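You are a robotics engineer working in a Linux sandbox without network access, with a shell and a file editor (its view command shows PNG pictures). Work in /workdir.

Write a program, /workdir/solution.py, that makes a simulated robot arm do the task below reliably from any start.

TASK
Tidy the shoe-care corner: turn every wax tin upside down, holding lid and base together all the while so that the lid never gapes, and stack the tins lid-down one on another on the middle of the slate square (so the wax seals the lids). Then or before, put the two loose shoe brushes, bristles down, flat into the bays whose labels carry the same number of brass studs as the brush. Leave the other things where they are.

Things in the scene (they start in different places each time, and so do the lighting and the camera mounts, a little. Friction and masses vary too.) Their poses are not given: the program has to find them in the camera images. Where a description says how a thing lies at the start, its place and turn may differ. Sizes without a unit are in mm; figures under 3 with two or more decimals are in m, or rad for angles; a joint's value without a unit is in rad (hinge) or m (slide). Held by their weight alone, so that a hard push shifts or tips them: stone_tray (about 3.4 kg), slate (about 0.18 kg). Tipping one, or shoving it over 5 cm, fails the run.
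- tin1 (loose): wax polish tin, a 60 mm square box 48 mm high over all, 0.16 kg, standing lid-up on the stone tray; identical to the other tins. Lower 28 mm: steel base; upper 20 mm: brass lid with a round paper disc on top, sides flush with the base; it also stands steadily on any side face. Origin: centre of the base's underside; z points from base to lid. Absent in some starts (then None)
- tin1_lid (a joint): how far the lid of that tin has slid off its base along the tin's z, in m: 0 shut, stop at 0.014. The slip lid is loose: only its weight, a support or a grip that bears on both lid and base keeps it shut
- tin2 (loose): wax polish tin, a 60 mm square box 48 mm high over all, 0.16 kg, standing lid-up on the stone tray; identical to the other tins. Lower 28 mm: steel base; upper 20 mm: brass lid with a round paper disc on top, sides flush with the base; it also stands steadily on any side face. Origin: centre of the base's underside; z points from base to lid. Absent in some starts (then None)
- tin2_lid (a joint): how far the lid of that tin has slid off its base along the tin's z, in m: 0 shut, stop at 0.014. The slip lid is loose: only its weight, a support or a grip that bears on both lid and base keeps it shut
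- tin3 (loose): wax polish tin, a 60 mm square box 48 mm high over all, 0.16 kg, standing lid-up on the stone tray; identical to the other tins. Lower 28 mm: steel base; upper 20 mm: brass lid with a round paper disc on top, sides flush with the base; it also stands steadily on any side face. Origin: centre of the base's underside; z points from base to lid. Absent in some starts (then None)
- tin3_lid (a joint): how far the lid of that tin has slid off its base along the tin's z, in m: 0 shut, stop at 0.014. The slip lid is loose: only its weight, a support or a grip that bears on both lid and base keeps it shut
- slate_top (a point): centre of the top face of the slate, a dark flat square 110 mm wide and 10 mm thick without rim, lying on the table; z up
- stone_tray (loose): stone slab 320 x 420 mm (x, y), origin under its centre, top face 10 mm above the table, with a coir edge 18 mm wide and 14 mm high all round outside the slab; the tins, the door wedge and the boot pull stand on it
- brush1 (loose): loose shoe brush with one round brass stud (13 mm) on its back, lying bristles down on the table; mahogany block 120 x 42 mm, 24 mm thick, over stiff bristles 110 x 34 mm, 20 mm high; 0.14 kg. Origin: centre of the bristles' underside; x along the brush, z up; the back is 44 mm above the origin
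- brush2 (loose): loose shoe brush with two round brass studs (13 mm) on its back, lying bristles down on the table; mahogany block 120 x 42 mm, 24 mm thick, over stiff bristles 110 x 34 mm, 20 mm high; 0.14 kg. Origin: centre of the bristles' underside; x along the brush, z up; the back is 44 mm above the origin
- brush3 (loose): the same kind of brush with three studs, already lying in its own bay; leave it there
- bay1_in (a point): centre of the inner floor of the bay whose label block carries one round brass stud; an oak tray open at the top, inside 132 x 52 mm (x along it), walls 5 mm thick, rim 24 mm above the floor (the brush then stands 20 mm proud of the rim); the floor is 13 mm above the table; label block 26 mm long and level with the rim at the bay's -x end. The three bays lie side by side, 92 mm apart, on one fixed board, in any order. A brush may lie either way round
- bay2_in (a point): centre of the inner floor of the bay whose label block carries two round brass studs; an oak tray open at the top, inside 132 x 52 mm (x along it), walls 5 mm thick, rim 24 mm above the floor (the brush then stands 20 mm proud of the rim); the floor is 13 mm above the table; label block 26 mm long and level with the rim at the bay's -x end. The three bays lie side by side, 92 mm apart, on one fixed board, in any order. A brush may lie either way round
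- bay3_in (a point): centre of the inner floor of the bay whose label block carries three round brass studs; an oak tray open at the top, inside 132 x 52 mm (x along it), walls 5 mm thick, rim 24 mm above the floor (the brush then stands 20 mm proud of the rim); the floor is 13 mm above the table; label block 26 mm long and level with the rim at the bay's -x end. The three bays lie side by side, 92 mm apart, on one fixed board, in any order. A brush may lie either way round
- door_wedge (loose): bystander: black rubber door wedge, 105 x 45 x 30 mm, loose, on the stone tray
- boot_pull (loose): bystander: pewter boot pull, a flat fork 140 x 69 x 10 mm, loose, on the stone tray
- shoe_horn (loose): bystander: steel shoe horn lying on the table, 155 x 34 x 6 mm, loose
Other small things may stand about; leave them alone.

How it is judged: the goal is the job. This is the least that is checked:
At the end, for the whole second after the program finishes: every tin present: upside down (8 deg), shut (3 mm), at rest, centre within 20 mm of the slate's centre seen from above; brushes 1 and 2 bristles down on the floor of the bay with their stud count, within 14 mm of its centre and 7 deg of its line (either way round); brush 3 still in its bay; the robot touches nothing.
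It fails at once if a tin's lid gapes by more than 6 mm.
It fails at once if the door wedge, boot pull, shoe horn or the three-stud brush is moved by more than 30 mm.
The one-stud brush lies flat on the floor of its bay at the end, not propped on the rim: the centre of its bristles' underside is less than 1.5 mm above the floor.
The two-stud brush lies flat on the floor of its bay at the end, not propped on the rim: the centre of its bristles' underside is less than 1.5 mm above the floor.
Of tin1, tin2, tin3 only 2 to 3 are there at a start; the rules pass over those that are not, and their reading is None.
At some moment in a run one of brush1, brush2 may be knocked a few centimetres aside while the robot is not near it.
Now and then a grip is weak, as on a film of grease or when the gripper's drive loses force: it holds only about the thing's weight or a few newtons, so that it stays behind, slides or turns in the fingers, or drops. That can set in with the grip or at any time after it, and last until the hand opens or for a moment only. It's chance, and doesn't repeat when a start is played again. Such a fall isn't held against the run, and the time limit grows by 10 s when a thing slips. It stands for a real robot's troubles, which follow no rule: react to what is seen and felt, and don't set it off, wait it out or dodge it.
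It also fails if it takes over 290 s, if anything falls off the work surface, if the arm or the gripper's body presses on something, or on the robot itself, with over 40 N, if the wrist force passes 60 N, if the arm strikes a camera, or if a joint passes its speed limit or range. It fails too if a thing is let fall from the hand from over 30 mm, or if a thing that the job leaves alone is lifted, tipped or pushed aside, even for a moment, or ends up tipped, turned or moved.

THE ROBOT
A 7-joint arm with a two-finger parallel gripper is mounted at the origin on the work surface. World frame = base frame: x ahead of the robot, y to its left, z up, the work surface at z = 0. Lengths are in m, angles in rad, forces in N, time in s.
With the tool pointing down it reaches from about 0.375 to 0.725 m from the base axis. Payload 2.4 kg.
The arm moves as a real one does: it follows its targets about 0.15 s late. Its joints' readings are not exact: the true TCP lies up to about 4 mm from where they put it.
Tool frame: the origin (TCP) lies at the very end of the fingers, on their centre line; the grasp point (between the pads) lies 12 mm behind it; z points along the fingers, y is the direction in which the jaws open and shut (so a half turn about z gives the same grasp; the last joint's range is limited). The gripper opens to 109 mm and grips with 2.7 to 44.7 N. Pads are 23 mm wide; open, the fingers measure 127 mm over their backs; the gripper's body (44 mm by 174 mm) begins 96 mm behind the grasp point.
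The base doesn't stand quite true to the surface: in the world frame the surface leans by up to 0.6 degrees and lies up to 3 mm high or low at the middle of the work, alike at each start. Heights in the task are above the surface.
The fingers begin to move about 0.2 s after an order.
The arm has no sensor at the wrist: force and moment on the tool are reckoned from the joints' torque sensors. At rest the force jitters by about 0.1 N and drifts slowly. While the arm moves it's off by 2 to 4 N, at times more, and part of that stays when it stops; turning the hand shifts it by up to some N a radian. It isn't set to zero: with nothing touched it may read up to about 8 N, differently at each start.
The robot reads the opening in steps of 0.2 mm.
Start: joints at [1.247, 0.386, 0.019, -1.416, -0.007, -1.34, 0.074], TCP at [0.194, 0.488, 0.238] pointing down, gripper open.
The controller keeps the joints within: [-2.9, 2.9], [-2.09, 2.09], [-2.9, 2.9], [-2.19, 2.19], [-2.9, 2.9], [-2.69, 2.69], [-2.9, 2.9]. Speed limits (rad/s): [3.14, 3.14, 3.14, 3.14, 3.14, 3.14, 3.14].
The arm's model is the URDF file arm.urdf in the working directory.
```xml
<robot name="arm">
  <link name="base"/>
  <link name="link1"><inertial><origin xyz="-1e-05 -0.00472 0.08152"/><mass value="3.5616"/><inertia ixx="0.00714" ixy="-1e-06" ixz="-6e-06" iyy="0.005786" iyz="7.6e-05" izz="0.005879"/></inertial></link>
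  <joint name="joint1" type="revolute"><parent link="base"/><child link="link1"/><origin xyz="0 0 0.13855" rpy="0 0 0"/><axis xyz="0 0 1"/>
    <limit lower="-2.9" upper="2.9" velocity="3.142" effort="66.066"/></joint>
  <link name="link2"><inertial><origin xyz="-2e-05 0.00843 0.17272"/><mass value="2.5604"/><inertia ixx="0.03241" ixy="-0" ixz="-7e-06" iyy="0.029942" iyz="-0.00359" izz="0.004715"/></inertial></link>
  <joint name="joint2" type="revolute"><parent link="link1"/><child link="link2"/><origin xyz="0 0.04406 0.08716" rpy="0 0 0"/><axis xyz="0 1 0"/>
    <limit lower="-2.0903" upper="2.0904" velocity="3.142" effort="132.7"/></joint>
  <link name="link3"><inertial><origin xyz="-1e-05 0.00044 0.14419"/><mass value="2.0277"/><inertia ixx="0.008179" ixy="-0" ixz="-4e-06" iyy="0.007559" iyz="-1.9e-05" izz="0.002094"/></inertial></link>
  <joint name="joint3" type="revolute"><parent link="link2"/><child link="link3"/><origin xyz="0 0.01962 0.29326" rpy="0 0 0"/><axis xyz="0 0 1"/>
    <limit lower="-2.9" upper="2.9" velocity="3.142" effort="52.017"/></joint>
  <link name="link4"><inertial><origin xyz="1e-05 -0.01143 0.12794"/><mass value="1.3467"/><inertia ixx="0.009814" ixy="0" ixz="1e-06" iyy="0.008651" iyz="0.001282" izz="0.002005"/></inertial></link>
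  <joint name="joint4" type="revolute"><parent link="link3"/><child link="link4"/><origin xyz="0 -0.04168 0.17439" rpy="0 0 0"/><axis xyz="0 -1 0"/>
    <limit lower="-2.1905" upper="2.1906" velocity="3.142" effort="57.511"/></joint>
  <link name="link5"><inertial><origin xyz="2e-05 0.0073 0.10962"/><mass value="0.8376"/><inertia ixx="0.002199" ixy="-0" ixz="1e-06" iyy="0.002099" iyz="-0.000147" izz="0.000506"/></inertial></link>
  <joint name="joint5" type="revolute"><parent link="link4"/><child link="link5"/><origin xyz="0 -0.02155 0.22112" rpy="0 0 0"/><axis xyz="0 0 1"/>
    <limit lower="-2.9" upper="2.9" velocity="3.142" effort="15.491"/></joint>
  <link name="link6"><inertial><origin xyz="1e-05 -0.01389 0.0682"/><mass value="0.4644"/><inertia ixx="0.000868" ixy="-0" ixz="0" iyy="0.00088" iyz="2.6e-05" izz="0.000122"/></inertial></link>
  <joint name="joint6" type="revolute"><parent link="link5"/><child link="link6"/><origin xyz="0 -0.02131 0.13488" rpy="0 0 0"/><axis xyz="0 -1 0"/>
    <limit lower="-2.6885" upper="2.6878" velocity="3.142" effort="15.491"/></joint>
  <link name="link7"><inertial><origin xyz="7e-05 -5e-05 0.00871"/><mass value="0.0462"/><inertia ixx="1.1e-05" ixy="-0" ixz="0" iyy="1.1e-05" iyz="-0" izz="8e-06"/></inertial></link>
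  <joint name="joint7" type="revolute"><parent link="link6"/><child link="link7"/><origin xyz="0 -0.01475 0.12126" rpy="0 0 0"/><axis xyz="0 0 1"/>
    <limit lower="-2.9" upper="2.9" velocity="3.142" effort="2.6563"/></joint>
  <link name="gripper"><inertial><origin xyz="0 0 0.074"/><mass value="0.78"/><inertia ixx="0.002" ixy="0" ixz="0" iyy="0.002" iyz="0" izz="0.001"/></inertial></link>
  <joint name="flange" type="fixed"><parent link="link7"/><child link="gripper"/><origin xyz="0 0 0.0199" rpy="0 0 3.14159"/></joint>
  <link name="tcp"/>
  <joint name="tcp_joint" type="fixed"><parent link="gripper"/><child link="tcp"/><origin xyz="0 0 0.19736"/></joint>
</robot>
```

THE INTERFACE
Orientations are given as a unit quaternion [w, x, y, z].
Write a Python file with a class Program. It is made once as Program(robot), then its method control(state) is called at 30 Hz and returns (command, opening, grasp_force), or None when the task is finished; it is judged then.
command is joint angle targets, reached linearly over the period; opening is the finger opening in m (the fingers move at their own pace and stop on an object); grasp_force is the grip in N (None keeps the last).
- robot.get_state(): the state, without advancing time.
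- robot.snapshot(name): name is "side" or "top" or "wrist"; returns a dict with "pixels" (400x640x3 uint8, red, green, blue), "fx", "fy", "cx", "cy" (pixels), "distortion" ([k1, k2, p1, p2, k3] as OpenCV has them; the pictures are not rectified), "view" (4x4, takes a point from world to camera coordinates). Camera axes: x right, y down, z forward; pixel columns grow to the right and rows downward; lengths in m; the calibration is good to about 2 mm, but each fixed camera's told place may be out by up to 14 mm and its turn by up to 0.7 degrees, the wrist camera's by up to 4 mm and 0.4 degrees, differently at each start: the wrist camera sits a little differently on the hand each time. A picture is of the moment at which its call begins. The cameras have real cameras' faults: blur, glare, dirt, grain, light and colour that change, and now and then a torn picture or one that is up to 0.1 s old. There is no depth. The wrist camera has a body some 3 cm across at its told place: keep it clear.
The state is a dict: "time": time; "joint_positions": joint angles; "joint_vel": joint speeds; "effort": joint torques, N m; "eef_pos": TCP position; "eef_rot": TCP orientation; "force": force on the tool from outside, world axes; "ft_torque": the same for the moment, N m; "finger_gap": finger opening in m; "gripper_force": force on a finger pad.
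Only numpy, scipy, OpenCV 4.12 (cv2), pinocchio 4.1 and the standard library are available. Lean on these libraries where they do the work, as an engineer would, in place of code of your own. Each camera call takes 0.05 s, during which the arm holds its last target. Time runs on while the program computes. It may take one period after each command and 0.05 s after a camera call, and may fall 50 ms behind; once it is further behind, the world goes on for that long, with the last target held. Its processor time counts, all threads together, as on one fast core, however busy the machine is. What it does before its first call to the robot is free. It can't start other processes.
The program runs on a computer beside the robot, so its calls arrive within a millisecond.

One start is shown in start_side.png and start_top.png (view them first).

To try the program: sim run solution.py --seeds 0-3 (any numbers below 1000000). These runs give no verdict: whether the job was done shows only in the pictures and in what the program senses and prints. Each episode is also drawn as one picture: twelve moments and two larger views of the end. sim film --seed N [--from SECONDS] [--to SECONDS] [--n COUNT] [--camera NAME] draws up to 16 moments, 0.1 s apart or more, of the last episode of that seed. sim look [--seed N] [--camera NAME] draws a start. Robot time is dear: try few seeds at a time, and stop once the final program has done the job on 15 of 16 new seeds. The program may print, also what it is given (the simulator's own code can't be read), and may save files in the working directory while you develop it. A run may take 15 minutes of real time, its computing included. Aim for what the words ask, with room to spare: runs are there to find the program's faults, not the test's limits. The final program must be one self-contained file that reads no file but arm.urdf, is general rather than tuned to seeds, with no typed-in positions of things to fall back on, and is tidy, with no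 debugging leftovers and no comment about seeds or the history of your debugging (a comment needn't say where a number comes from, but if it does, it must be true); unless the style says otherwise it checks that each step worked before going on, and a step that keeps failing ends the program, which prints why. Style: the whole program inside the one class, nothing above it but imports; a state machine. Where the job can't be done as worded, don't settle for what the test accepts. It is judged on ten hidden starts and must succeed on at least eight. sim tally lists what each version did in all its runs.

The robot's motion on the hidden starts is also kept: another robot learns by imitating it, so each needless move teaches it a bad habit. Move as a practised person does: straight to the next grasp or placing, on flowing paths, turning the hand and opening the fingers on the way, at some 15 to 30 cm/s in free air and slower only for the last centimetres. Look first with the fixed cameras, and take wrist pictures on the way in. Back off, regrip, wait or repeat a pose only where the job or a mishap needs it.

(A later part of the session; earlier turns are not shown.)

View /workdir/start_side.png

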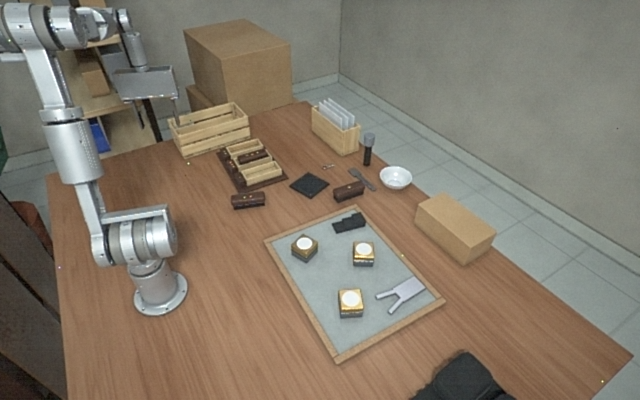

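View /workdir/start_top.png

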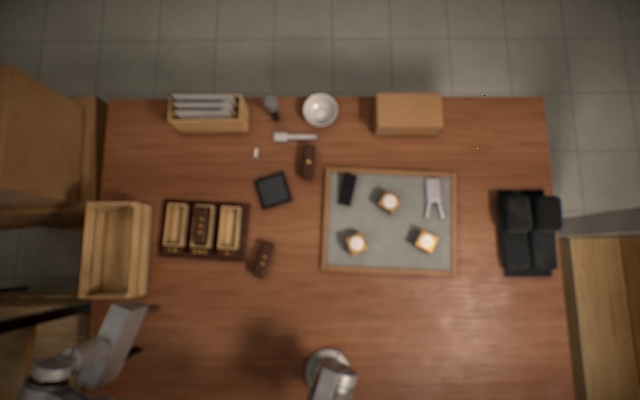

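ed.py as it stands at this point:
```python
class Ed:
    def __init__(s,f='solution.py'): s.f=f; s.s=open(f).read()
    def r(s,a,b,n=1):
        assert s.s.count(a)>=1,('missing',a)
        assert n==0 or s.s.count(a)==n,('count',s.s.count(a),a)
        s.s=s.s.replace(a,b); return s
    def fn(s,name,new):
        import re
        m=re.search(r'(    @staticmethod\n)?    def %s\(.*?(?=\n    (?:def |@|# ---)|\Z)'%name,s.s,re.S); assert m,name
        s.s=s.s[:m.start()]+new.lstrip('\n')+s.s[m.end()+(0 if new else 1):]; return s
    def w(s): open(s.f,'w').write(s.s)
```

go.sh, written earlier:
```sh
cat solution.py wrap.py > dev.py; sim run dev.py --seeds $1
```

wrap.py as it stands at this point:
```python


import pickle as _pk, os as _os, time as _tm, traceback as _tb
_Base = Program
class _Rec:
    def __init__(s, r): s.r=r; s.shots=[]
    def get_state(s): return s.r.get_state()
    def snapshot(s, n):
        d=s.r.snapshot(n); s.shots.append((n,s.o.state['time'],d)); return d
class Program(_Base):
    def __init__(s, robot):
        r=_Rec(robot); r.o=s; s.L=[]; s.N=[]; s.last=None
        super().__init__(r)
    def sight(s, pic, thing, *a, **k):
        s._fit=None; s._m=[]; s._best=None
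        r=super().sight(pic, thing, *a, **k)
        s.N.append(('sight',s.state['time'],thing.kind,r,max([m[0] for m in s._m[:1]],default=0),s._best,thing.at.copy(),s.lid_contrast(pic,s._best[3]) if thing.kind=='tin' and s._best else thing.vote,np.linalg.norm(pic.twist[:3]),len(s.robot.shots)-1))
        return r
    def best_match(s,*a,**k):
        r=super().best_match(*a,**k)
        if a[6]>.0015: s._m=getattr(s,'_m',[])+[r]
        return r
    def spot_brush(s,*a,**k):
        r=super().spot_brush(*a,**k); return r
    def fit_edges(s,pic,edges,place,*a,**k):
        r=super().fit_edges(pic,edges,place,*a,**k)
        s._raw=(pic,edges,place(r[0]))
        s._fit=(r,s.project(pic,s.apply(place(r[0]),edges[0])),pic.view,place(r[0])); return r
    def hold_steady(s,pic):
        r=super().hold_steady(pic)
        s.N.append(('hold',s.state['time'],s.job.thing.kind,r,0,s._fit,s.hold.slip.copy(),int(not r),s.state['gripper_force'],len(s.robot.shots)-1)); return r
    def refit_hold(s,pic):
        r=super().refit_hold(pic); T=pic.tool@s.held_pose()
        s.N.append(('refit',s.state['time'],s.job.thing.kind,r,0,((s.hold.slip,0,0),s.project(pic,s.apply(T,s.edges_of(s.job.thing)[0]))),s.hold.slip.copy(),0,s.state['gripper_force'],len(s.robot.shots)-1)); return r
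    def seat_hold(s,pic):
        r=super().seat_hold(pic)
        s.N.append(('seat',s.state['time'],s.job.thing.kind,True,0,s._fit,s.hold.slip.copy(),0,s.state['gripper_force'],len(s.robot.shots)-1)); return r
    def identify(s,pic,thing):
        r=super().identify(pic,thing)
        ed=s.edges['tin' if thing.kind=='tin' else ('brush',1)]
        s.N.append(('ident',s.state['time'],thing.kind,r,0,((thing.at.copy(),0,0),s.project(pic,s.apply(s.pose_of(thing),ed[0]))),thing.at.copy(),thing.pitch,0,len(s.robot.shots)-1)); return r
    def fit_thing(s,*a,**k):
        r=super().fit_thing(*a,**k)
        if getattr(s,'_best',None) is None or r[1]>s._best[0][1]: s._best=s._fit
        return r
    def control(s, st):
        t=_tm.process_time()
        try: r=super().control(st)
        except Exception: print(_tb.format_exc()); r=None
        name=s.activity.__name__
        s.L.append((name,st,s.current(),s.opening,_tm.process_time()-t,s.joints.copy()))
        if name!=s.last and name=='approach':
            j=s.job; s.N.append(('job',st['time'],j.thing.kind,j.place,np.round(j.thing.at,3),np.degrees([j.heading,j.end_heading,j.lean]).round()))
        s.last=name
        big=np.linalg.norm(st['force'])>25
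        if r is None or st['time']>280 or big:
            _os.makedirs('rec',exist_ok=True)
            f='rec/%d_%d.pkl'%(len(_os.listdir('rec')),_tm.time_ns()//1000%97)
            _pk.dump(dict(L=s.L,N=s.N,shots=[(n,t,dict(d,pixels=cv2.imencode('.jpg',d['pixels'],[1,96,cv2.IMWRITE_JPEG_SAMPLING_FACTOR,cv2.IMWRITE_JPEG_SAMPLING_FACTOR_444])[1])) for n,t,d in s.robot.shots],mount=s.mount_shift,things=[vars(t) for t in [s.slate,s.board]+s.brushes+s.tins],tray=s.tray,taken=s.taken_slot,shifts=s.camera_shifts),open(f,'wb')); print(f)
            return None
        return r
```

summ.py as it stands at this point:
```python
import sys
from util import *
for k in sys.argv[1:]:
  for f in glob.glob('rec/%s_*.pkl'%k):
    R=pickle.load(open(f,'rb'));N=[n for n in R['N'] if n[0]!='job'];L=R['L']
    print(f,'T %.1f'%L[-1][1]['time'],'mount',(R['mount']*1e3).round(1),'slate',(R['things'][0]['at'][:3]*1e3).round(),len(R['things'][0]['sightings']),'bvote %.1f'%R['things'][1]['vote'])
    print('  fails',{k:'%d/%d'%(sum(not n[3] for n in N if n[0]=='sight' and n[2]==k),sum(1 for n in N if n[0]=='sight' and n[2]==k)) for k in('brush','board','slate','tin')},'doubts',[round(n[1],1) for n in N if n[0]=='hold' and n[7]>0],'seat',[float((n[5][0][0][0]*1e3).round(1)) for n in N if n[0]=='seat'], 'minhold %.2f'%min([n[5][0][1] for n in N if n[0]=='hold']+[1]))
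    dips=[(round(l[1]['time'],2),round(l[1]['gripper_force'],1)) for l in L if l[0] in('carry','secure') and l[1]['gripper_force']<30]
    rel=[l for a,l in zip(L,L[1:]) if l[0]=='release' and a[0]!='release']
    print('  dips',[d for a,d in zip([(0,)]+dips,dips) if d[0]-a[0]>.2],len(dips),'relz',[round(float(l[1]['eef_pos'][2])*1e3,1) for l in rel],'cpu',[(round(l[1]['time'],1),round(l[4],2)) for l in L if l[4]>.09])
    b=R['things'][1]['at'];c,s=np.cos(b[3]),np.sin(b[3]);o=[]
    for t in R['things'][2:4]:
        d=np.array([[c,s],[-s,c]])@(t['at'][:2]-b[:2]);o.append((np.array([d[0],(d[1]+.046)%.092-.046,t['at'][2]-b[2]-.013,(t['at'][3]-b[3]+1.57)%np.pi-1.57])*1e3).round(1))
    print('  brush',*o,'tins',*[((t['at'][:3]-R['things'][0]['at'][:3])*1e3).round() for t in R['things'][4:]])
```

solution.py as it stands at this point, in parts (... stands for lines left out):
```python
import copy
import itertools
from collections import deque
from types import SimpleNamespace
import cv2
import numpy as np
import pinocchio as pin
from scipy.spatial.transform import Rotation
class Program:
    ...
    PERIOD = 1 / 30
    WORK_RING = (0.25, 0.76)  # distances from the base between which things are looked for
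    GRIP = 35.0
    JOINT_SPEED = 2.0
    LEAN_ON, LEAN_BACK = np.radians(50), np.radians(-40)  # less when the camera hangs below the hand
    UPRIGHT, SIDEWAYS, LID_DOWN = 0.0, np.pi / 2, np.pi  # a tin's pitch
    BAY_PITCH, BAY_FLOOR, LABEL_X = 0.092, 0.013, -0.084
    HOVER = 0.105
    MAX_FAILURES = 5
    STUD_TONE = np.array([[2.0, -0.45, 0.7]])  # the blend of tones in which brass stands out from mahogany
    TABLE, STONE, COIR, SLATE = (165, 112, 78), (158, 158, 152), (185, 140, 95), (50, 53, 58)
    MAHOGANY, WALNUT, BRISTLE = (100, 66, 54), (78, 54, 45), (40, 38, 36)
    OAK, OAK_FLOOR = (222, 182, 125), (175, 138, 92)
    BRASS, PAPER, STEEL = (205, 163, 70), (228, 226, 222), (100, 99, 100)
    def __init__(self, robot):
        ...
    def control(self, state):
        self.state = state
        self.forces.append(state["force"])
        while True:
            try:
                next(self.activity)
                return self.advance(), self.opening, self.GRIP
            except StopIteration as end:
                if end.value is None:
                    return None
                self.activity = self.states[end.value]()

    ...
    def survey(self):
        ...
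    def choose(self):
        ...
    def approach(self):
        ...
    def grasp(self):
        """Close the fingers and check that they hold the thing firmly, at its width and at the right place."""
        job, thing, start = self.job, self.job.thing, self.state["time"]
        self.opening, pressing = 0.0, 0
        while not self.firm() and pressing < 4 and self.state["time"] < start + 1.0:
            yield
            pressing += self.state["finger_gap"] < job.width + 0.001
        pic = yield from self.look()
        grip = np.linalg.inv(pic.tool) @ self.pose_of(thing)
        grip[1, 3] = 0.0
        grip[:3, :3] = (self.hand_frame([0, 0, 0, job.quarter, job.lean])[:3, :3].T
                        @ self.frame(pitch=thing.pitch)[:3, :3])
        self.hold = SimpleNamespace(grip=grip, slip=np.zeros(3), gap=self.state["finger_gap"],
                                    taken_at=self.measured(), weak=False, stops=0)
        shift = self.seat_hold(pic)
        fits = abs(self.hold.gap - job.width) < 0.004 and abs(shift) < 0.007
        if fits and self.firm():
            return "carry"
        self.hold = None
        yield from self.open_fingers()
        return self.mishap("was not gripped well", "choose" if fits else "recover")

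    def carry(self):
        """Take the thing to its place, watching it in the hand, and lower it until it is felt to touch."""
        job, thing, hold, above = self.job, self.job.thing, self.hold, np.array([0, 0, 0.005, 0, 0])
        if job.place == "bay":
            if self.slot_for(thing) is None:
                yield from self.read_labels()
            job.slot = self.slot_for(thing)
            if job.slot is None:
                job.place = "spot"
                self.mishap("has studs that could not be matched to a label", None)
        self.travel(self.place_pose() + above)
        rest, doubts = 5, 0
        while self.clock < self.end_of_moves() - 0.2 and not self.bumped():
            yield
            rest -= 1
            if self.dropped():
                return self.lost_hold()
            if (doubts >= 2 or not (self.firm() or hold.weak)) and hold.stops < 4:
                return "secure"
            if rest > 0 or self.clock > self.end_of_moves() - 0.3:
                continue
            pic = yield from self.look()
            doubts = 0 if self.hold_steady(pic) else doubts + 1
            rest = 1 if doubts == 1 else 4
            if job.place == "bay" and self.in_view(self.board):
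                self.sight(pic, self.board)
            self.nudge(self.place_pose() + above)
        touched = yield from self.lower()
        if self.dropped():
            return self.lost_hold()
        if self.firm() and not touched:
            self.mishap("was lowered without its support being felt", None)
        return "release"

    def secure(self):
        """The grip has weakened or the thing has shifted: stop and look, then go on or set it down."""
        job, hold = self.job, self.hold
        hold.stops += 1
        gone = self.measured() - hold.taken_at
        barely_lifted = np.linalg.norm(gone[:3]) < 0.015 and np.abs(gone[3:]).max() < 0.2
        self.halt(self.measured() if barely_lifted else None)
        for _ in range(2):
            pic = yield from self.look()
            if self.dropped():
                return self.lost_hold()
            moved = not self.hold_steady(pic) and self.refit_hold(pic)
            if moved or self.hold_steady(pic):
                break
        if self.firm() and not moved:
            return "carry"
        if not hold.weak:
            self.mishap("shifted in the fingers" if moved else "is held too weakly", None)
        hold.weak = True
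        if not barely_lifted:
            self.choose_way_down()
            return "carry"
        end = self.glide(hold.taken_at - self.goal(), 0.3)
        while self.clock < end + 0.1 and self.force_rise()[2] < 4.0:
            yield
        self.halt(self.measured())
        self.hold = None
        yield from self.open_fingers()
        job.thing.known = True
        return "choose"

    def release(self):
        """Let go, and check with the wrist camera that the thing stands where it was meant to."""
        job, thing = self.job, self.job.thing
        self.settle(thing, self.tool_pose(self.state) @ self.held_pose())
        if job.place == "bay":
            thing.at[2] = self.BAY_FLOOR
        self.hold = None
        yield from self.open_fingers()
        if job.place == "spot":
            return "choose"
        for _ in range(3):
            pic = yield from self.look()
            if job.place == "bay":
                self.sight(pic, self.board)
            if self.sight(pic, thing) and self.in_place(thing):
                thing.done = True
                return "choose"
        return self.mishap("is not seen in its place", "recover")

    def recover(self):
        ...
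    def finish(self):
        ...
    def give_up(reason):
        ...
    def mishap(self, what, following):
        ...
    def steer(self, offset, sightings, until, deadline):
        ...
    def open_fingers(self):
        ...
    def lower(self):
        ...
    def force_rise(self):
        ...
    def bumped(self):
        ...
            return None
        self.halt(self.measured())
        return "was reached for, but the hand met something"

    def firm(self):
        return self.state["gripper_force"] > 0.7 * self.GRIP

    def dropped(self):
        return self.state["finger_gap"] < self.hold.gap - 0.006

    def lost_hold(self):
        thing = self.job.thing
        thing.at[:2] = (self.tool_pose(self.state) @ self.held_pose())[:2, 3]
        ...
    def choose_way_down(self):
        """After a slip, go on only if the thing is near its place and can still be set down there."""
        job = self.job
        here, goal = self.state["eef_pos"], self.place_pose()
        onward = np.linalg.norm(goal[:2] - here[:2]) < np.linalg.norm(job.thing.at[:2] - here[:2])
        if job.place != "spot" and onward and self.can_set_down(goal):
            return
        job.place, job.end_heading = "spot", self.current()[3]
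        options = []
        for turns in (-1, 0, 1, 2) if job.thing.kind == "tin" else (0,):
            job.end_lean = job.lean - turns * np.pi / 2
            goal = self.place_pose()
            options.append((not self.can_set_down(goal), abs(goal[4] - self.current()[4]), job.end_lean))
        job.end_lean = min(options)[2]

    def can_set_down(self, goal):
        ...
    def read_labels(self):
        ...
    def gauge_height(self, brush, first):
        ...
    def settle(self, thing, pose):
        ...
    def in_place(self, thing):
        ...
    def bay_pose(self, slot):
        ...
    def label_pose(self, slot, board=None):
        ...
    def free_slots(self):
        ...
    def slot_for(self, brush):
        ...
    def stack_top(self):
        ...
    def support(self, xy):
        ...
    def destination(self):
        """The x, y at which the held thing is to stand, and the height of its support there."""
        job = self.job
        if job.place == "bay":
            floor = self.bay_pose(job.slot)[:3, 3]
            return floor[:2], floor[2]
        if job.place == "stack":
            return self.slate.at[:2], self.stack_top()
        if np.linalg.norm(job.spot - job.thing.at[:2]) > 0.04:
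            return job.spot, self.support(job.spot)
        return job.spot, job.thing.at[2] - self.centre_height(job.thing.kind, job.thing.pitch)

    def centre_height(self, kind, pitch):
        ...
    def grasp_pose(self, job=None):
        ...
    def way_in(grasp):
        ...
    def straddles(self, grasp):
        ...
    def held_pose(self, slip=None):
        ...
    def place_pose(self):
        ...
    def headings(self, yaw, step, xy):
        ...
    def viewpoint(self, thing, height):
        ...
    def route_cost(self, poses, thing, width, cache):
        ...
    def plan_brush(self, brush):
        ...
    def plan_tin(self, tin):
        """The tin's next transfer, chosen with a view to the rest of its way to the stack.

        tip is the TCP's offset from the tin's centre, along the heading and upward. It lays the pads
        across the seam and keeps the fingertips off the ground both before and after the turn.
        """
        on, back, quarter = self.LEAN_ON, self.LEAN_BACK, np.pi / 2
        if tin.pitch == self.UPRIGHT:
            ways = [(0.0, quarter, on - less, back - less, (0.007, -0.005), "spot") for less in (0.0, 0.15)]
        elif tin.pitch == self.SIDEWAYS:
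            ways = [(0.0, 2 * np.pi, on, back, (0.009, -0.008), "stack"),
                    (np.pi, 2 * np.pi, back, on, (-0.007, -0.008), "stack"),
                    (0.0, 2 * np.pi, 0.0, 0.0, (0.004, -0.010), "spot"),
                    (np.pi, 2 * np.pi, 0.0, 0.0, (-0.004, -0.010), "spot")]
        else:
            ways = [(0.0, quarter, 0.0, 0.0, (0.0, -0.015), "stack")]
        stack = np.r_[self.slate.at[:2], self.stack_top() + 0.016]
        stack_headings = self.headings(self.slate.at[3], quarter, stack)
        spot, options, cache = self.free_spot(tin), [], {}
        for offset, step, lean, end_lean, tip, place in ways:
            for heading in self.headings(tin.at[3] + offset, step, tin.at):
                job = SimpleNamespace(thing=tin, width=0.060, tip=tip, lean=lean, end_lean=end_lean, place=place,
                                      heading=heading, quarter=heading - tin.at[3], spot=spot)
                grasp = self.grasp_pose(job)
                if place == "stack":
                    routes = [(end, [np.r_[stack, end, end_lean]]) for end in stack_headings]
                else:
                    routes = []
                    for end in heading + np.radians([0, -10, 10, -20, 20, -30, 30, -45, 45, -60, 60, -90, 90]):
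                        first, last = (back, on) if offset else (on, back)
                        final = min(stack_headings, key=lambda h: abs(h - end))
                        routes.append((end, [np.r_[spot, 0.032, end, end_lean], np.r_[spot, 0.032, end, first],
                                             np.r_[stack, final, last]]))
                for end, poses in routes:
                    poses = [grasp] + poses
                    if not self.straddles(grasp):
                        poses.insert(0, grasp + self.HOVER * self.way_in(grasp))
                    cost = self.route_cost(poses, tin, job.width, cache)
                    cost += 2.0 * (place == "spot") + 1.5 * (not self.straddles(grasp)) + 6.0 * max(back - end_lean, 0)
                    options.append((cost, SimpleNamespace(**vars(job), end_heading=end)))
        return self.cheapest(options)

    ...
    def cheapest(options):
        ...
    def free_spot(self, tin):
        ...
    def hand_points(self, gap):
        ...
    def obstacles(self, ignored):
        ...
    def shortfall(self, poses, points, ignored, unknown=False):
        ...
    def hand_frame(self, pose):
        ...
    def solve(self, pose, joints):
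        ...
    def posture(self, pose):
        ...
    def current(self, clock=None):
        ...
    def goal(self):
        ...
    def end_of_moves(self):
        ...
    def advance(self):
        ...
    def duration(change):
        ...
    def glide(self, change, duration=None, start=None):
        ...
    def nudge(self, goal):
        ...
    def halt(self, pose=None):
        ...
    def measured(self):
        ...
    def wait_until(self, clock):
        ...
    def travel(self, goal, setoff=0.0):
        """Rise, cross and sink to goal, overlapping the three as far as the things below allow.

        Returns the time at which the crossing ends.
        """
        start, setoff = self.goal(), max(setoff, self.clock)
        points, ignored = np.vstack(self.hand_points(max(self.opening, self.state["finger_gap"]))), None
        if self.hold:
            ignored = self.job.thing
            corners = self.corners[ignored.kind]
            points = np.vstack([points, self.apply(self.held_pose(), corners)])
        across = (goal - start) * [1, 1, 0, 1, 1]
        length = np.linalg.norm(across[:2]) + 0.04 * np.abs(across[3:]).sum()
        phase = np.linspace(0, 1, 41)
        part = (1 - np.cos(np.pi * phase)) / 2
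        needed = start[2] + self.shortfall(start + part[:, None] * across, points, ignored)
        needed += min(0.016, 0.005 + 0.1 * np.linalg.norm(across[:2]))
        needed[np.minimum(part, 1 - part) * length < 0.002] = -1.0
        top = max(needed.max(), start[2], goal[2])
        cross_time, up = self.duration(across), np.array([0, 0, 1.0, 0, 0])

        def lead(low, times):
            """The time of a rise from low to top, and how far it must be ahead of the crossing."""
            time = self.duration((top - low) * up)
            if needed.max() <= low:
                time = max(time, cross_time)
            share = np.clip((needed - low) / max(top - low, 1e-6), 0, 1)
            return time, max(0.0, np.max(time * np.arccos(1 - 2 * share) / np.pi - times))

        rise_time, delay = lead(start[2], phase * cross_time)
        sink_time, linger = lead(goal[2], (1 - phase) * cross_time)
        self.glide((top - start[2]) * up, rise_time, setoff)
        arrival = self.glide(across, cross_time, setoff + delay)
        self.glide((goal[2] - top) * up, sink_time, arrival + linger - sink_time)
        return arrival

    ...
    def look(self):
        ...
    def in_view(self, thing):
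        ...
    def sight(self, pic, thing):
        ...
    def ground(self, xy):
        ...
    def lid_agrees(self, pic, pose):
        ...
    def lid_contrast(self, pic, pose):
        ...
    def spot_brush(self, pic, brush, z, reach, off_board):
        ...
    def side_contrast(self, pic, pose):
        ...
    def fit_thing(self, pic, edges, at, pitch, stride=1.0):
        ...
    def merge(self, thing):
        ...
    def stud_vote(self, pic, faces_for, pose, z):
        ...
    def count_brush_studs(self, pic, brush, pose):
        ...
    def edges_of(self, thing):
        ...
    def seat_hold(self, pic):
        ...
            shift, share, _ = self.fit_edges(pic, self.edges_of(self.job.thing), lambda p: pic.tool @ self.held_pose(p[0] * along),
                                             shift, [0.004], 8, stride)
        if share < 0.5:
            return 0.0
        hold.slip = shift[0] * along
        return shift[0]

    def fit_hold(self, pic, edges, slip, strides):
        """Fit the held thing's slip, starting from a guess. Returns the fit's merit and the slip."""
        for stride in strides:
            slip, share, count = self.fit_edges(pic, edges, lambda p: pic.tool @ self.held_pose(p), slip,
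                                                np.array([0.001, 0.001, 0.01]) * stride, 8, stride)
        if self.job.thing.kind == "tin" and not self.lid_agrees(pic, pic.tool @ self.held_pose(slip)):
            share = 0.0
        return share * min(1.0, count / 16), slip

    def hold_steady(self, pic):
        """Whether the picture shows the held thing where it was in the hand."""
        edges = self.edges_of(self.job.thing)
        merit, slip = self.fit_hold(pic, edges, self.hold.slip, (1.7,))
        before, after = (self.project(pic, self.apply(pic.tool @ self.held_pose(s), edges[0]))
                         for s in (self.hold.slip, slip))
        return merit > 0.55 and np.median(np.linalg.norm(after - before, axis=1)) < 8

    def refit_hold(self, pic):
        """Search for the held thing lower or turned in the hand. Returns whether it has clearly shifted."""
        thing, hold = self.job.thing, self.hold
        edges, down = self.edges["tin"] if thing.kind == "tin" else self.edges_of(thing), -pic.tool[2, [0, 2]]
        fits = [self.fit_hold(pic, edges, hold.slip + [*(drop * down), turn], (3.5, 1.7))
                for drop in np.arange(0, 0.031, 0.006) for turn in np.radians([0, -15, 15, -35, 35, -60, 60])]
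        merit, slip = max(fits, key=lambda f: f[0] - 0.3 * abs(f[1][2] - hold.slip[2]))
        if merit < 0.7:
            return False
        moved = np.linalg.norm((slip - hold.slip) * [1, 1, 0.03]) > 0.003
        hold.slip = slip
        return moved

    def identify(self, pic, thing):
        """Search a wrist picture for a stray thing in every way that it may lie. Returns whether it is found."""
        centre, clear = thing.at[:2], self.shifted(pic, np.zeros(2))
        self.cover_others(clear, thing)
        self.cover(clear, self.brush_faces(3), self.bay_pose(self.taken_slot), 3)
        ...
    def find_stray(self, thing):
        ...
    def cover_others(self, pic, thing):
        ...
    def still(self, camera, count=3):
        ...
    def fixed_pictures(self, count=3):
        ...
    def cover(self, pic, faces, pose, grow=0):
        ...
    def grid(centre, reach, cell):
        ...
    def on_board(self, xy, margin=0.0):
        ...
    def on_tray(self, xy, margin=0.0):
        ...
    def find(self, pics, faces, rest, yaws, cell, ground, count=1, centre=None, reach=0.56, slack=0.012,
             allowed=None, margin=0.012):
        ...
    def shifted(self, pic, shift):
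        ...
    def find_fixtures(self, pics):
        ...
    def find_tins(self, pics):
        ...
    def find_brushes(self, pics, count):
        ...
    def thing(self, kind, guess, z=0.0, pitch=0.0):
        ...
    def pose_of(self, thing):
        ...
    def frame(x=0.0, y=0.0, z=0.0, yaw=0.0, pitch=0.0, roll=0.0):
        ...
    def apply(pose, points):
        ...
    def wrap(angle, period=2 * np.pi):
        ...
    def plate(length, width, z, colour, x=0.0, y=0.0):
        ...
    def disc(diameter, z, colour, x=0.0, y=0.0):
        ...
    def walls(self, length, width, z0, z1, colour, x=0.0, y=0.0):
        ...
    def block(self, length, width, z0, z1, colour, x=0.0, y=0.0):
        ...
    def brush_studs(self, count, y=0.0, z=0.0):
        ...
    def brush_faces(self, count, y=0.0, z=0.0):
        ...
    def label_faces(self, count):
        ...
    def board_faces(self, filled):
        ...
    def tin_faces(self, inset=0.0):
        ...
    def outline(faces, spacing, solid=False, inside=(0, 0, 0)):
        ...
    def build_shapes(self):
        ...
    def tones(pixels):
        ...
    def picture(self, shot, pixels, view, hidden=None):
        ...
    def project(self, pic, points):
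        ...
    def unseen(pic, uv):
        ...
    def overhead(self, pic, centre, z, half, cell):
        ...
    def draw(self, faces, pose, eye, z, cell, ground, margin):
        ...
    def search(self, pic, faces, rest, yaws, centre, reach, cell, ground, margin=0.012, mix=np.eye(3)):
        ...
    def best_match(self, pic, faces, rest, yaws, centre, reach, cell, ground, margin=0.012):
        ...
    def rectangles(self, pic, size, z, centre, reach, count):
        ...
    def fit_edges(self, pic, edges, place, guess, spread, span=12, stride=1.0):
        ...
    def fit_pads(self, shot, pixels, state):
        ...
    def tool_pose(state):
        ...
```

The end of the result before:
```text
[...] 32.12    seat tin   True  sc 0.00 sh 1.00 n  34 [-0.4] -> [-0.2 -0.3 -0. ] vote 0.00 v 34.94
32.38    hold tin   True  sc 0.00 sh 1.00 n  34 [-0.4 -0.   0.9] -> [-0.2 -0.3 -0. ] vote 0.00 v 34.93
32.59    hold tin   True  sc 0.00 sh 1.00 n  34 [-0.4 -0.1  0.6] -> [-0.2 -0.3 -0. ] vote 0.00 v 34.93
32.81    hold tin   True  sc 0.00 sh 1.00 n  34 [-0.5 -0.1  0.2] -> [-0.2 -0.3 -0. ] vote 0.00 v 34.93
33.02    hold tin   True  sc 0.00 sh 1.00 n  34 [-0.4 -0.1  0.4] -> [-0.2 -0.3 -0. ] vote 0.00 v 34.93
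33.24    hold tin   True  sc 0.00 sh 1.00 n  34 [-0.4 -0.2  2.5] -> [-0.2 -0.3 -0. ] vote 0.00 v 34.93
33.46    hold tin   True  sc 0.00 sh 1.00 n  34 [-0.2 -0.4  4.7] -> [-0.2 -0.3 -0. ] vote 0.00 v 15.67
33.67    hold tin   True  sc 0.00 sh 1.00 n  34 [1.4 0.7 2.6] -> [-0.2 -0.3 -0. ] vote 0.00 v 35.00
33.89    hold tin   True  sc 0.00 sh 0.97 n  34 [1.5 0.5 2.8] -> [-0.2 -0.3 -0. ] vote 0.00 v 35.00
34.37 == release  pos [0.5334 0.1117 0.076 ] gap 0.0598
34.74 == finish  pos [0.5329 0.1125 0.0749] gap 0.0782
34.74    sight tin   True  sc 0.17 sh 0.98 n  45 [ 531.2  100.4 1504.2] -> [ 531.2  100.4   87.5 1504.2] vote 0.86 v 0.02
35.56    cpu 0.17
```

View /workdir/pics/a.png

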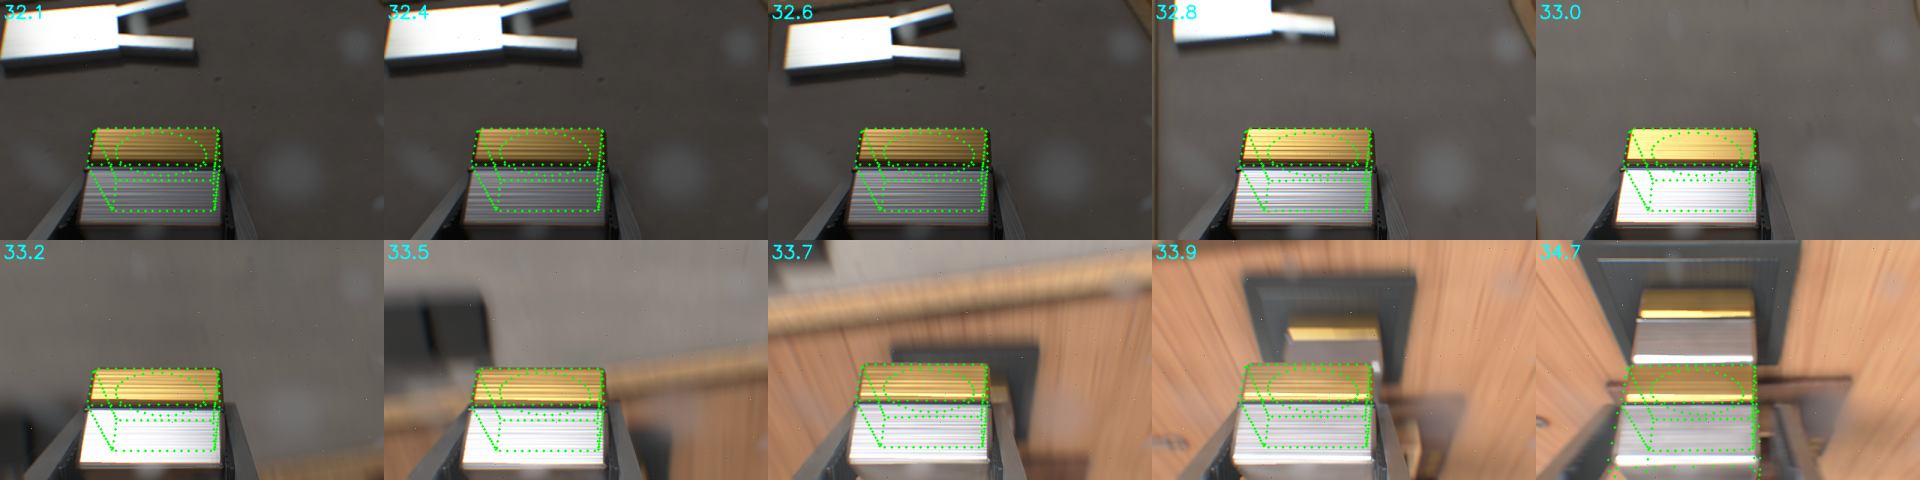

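```bash
cd /workdir; python3 - <<'E'
from ed import Ed
e=Ed()
a=e.s.index("        rest, doubts = 5, 0");b=e.s.index("        touched = yield from self.lower()")
e.s=e.s[:a]+'''        rest, doubts, slack = 5, 0, 0
        while self.clock < self.end_of_moves() - 0.2 and not self.bumped():
            yield
            rest -= 1
            if self.dropped():
                return self.lost_hold()
            slack = 0 if self.firm() or hold.weak else slack + 1
            if hold.stops < 4 and (doubts >= 2 or slack >= (1 if self.barely_lifted() else 5)):
                return "secure"
            if rest > 0 or self.clock > self.end_of_moves() - 0.3:
                continue
            pic = yield from self.look()
            doubts = 0 if self.follow_hold(pic) else doubts + 1
            rest = 1 if doubts == 1 else 4
            if job.place == "bay" and self.in_view(self.board):
                self.sight(pic, self.board)
            self.nudge(self.place_pose() + above)
'''+e.s[b:]
e.fn('secure','''
    def secure(self):
        """The grip has weakened or the thing has shifted: stop and look, then go on or set it down."""
        job, hold = self.job, self.hold
        hold.stops += 1
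        low, before = self.barely_lifted(), hold.slip
        self.halt(self.measured() if low else None)
        for look in range(3):
            pic = yield from self.look()
            if self.dropped():
                return self.lost_hold()
            if (self.follow_hold(pic) or self.refit_hold(pic)) and (look or self.firm()):
                break
        if self.firm() and np.linalg.norm((hold.slip - before) * [1, 1, 0.03]) < 0.003:
            return "carry"
        if not hold.weak:
            self.mishap("shifted in the fingers" if self.firm() else "is held too weakly", None)
        hold.weak = not self.firm()
        if not low:
            self.choose_way_down()
            return "carry"
        end = self.glide(hold.taken_at - self.goal(), 0.3)
        while self.clock < end + 0.1 and self.force_rise()[2] < 4.0:
            yield
        self.halt(self.measured())
        self.hold = None
        yield from self.open_fingers()
        job.thing.known = True
        return "choose"
''')
e.r("    def dropped(self):",'''    def barely_lifted(self):
        change = self.measured() - self.hold.taken_at
        return np.linalg.norm(change[:3]) < 0.012 and np.abs(change[3:]).max() < 0.2

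    def dropped(self):''')
e.r("weak=False, stops=0)","weak=False, stops=0, sagged=None)")
e.r('''        self.forces.append(state["force"])
''','''        self.forces.append(state["force"])
        if self.hold and not self.firm():
            self.hold.sagged = -self.tool_pose(state)[2, [0, 2]]  # The way down, in the tool's x and z.
''')
e.fn('fit_hold','''
    def fit_hold(self, pic, edges, slip, strides):
        """Fit the held thing's slip, which is mostly downward, from a guess. Returns the merit and the slip."""
        x, z = -pic.tool[2, [0, 2]] if self.hold.sagged is None else self.hold.sagged
        axes, change = np.array([[x, -z, 0], [z, x, 0], [0, 0, 1]]), np.zeros(3)
        for stride in strides:
            change, share, count = self.fit_edges(pic, edges, lambda p: pic.tool @ self.held_pose(slip + axes @ p),
                                                  change, np.array([0.0015, 0.0005, 0.008]) * stride, 8, stride)
        slip = slip + axes @ change
        if self.job.thing.kind == "tin" and not self.lid_agrees(pic, pic.tool @ self.held_pose(slip)):
            share = 0.0
        return share * min(1.0, count / 16), slip
''')
e.fn('hold_steady','''
    def follow_hold(self, pic):
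        """Whether the held thing is seen where expected in the hand. After a lapse of the grip it may be lower."""
        hold, edges = self.hold, self.edges_of(self.job.thing)
        merit, slip = self.fit_hold(pic, edges, hold.slip, (1.7,) if hold.sagged is None else (3.0, 1.7))
        before, after = (self.project(pic, self.apply(pic.tool @ self.held_pose(s), edges[0])) for s in (hold.slip, slip))
        moved = np.median(np.linalg.norm(after - before, axis=1))
        if hold.sagged is None:
            return merit > 0.55 and moved < 8
        if merit > 0.75 and moved < 18:
            hold.slip, hold.sagged = slip, None
            return True
        return False
''')
e.fn('refit_hold','''
    def refit_hold(self, pic):
        """Search for the held thing well lower or turned in the hand. Returns whether it is found."""
        thing, hold = self.job.thing, self.hold
        edges = self.edges["tin"] if thing.kind == "tin" else self.edges_of(thing)
        down = -pic.tool[2, [0, 2]] if hold.sagged is None else hold.sagged
        fits = [self.fit_hold(pic, edges, hold.slip + [*(drop * down), turn], (4.0, 3.0, 1.7))
                for drop in np.arange(0, 0.031, 0.0075) for turn in np.radians([0, -12, 12, -25, 25, -45, 45])]
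        merit, slip = max(fits, key=lambda f: f[0] - 0.3 * abs(f[1][2] - hold.slip[2]))
        if merit > 0.7:
            hold.slip, hold.sagged = slip, None
        return merit > 0.7
''')
e.r('''        if job.place != "spot" and onward and self.can_set_down(goal):''','''        if (self.firm() or onward and job.place != "spot") and self.can_set_down(goal):''')
e.r('"""After a slip, go on only if the thing is near its place and can still be set down there."""','"""After a slip, go on if the thing can still be set down as meant, and is held firmly or nearly there.\n\n        Otherwise it goes back to where it came from, onto the face that is nearest to being down.\n        """')
e.r('''        if job.place == "bay":
            thing.at[2] = self.BAY_FLOOR
''','''        if job.place != "stack":
            thing.at[2] = self.destination()[1] + self.centre_height(thing.kind, thing.pitch)
''')
e.r('''        if np.linalg.norm(job.spot - job.thing.at[:2]) > 0.04:
            return job.spot, self.support(job.spot)
        return job.spot, job.thing.at[2] - self.centre_height(job.thing.kind, job.thing.pitch)''','''        return job.spot, self.support(job.spot)''')
e.r("(0.009, -0.008)","(0.010, -0.008)").r("(-0.007, -0.008)","(-0.008, -0.008)")
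e.r('''        rise_time, delay = lead(start[2], phase * cross_time)
''','''        # Height that is needed only late is gained on the way.
        early = max(needed[:22].max(), start[2])
        share = np.clip((needed - early) / max(top - early, 1e-6), 1e-9, 1)
        climb_time = min(cross_time, np.min((phase * cross_time * np.pi / np.arccos(1 - 2 * share))[22:]))
        if climb_time < self.duration((top - early) * up):
            early = top
        rise_time, delay = lead(start[2], early, phase * cross_time)
''').r("lead(goal[2], (1","lead(goal[2], top, (1").r('''        def lead(low, times):
            """The time of a rise from low to top, and how far it must be ahead of the crossing."""
            time = self.duration((top - low) * up)''','''        def lead(low, high, times):
            """The time of a rise from low to high, and how far it must be ahead of the crossing."""
            time = self.duration((high - low) * up)''').r("(needed - low) / max(top - low, 1e-6), 0, 1)\n            return time, max(0.0, np.max(time * np.arccos(1 - 2 * share) / np.pi - times))","(needed - low) / max(high - low, 1e-6), 0, 1)\n            return time, max(0.0, np.max(time * np.arccos(1 - 2 * share) / np.pi - times))")
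e.r('''        self.glide((top - start[2]) * up, rise_time, setoff)
''','''        self.glide((early - start[2]) * up, rise_time, setoff)
        self.glide((top - early) * up, climb_time, setoff + delay)
''')
e.w()
e=Ed('wrap.py').r("hold_steady","follow_hold",0)
e.r("        name=s.activity.__name__\n","""        name=s.activity.__name__
        if name=='carry' and s.last=='grasp':
            s.nc=getattr(s,'nc',-1)+1; s.tc=st['time']
        if r is not None and s.hold is not None and hasattr(s,'nc') and name!='grasp':
            for k,t0,d in INJECT:
                if k==s.nc and t0<=st['time']-s.tc<t0+d: r=(r[0],r[1],2.7)
""").r("_Base = Program","_Base = Program\nINJECT=eval(open('inject.txt').read())")
e.r("    def seat_hold","""    def in_place(s,t):
        r=super().in_place(t)
        if t.kind=='brush' and s.slot_for(t) is not None: s.N.append(('job',s.state['time'],'offset',r,(s.apply(np.linalg.inv(s.bay_pose(s.slot_for(t))),t.at[:3])[:2]*1e3).round(1)))
        return r
    def seat_hold""").w()
e=Ed('summ.py');a=e.s.index("    b=R['things'][1]");b=e.s.index("    print('  brush'")
e.s=e.s[:a]+"    o=[n[4] for n in R['N'] if n[2]=='offset']\n"+e.s[b:];e.w()
E
echo "[(0,0.9,9),(2,1.2,9),(5,0.9,9),(7,1.3,9)]" > inject.txt; sh go.sh 12-13; python3 summ.py 17 18
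```

```text
seed 12: ran (51.77 s, 1.62 s of it while the program computed)
  peaks (forces smoothed over 0.04 s; joint_speed as a share of its limit): {'wrist_N': 17.47, 'joint_speed': 0.72}
  printed:
    6.8 s: the brush is held too weakly.
    9.3 s: the brush was reached for, but the hand met something.
    20.0 s: the tin is held too weakly.
    35.5 s: the tin is held too weakly.
    47.4 s: the tin is held too weakly.
    Done: 3 tins stacked lid-down, both brushes in their bays.
    rec/17_7.pkl
seed 13: ran (57.64 s, 1.49 s of it while the program computed)
  peaks (forces smoothed over 0.04 s; joint_speed as a share of its limit): {'wrist_N': 12.19, 'joint_speed': 0.72}
  printed:
    6.9 s: the brush is held too weakly.
    18.2 s: the brush is held too weakly.
    35.6 s: the tin is held too weakly.
    48.1 s: the tin is held too weakly.
    Done: 3 tins stacked lid-down, both brushes in their bays.
    rec/18_1.pkl
seed 12 drawn, picture: /workdir/pics/film_33_12.png
seed 13 drawn, picture: /workdir/pics/film_33_13.png
2 run
rec/17_7.pkl T 50.0 mount [ 0.8 -0.3 -3.5] slate [498. 102.   0.] 7 bvote -1.8
  fails {'brush': '0/14', 'board': '3/15', 'slate': '1/8', 'tin': '0/26'} doubts [] seat [-0.2, 0.3, 0.9, 0.3, 0.7, 0.3, 1.1, 0.3] minhold 0.91
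  dips [(6.48, 2.7), (19.63, 2.7), (35.2, 2.7), (46.98, 2.7)] 173 relz [42.0, 44.4, 35.1, 23.3, 35.3, 70.4, 35.1, 120.4] cpu [(0.0, 1.45), (11.1, 0.1), (37.3, 0.1), (50.0, 0.19)]
  brush [ 0.8 -1.6] [-0.9  0.7] tins [ 0.  3. 82.] [  1.   2. 130.] [-0. -1. 35.]
rec/18_1.pkl T 55.8 mount [-0.5  2.2 -2.2] slate [477.  92.   0.] 7 bvote 2.9
  fails {'brush': '0/16', 'board': '1/14', 'slate': '0/7', 'tin': '0/26'} doubts [] seat [-0.4, -0.0, -0.3, 0.8, 0.4, 0.5, 0.8, 0.8, 0.6] minhold 0.88
  dips [(6.6, 2.7), (17.83, 2.7), (35.27, 2.7), (47.85, 2.7)] 143 relz [30.1, 42.1, 44.5, 34.8, 22.9, 34.8, 71.1, 35.5, 119.2] cpu [(0.0, 1.49), (55.8, 0.23)]
  brush [ 1.3 -1.8] [-0.4 -1.4] tins [-0. -0. 34.] [  0.   0. 130.] [-0.  0. 82.]
```

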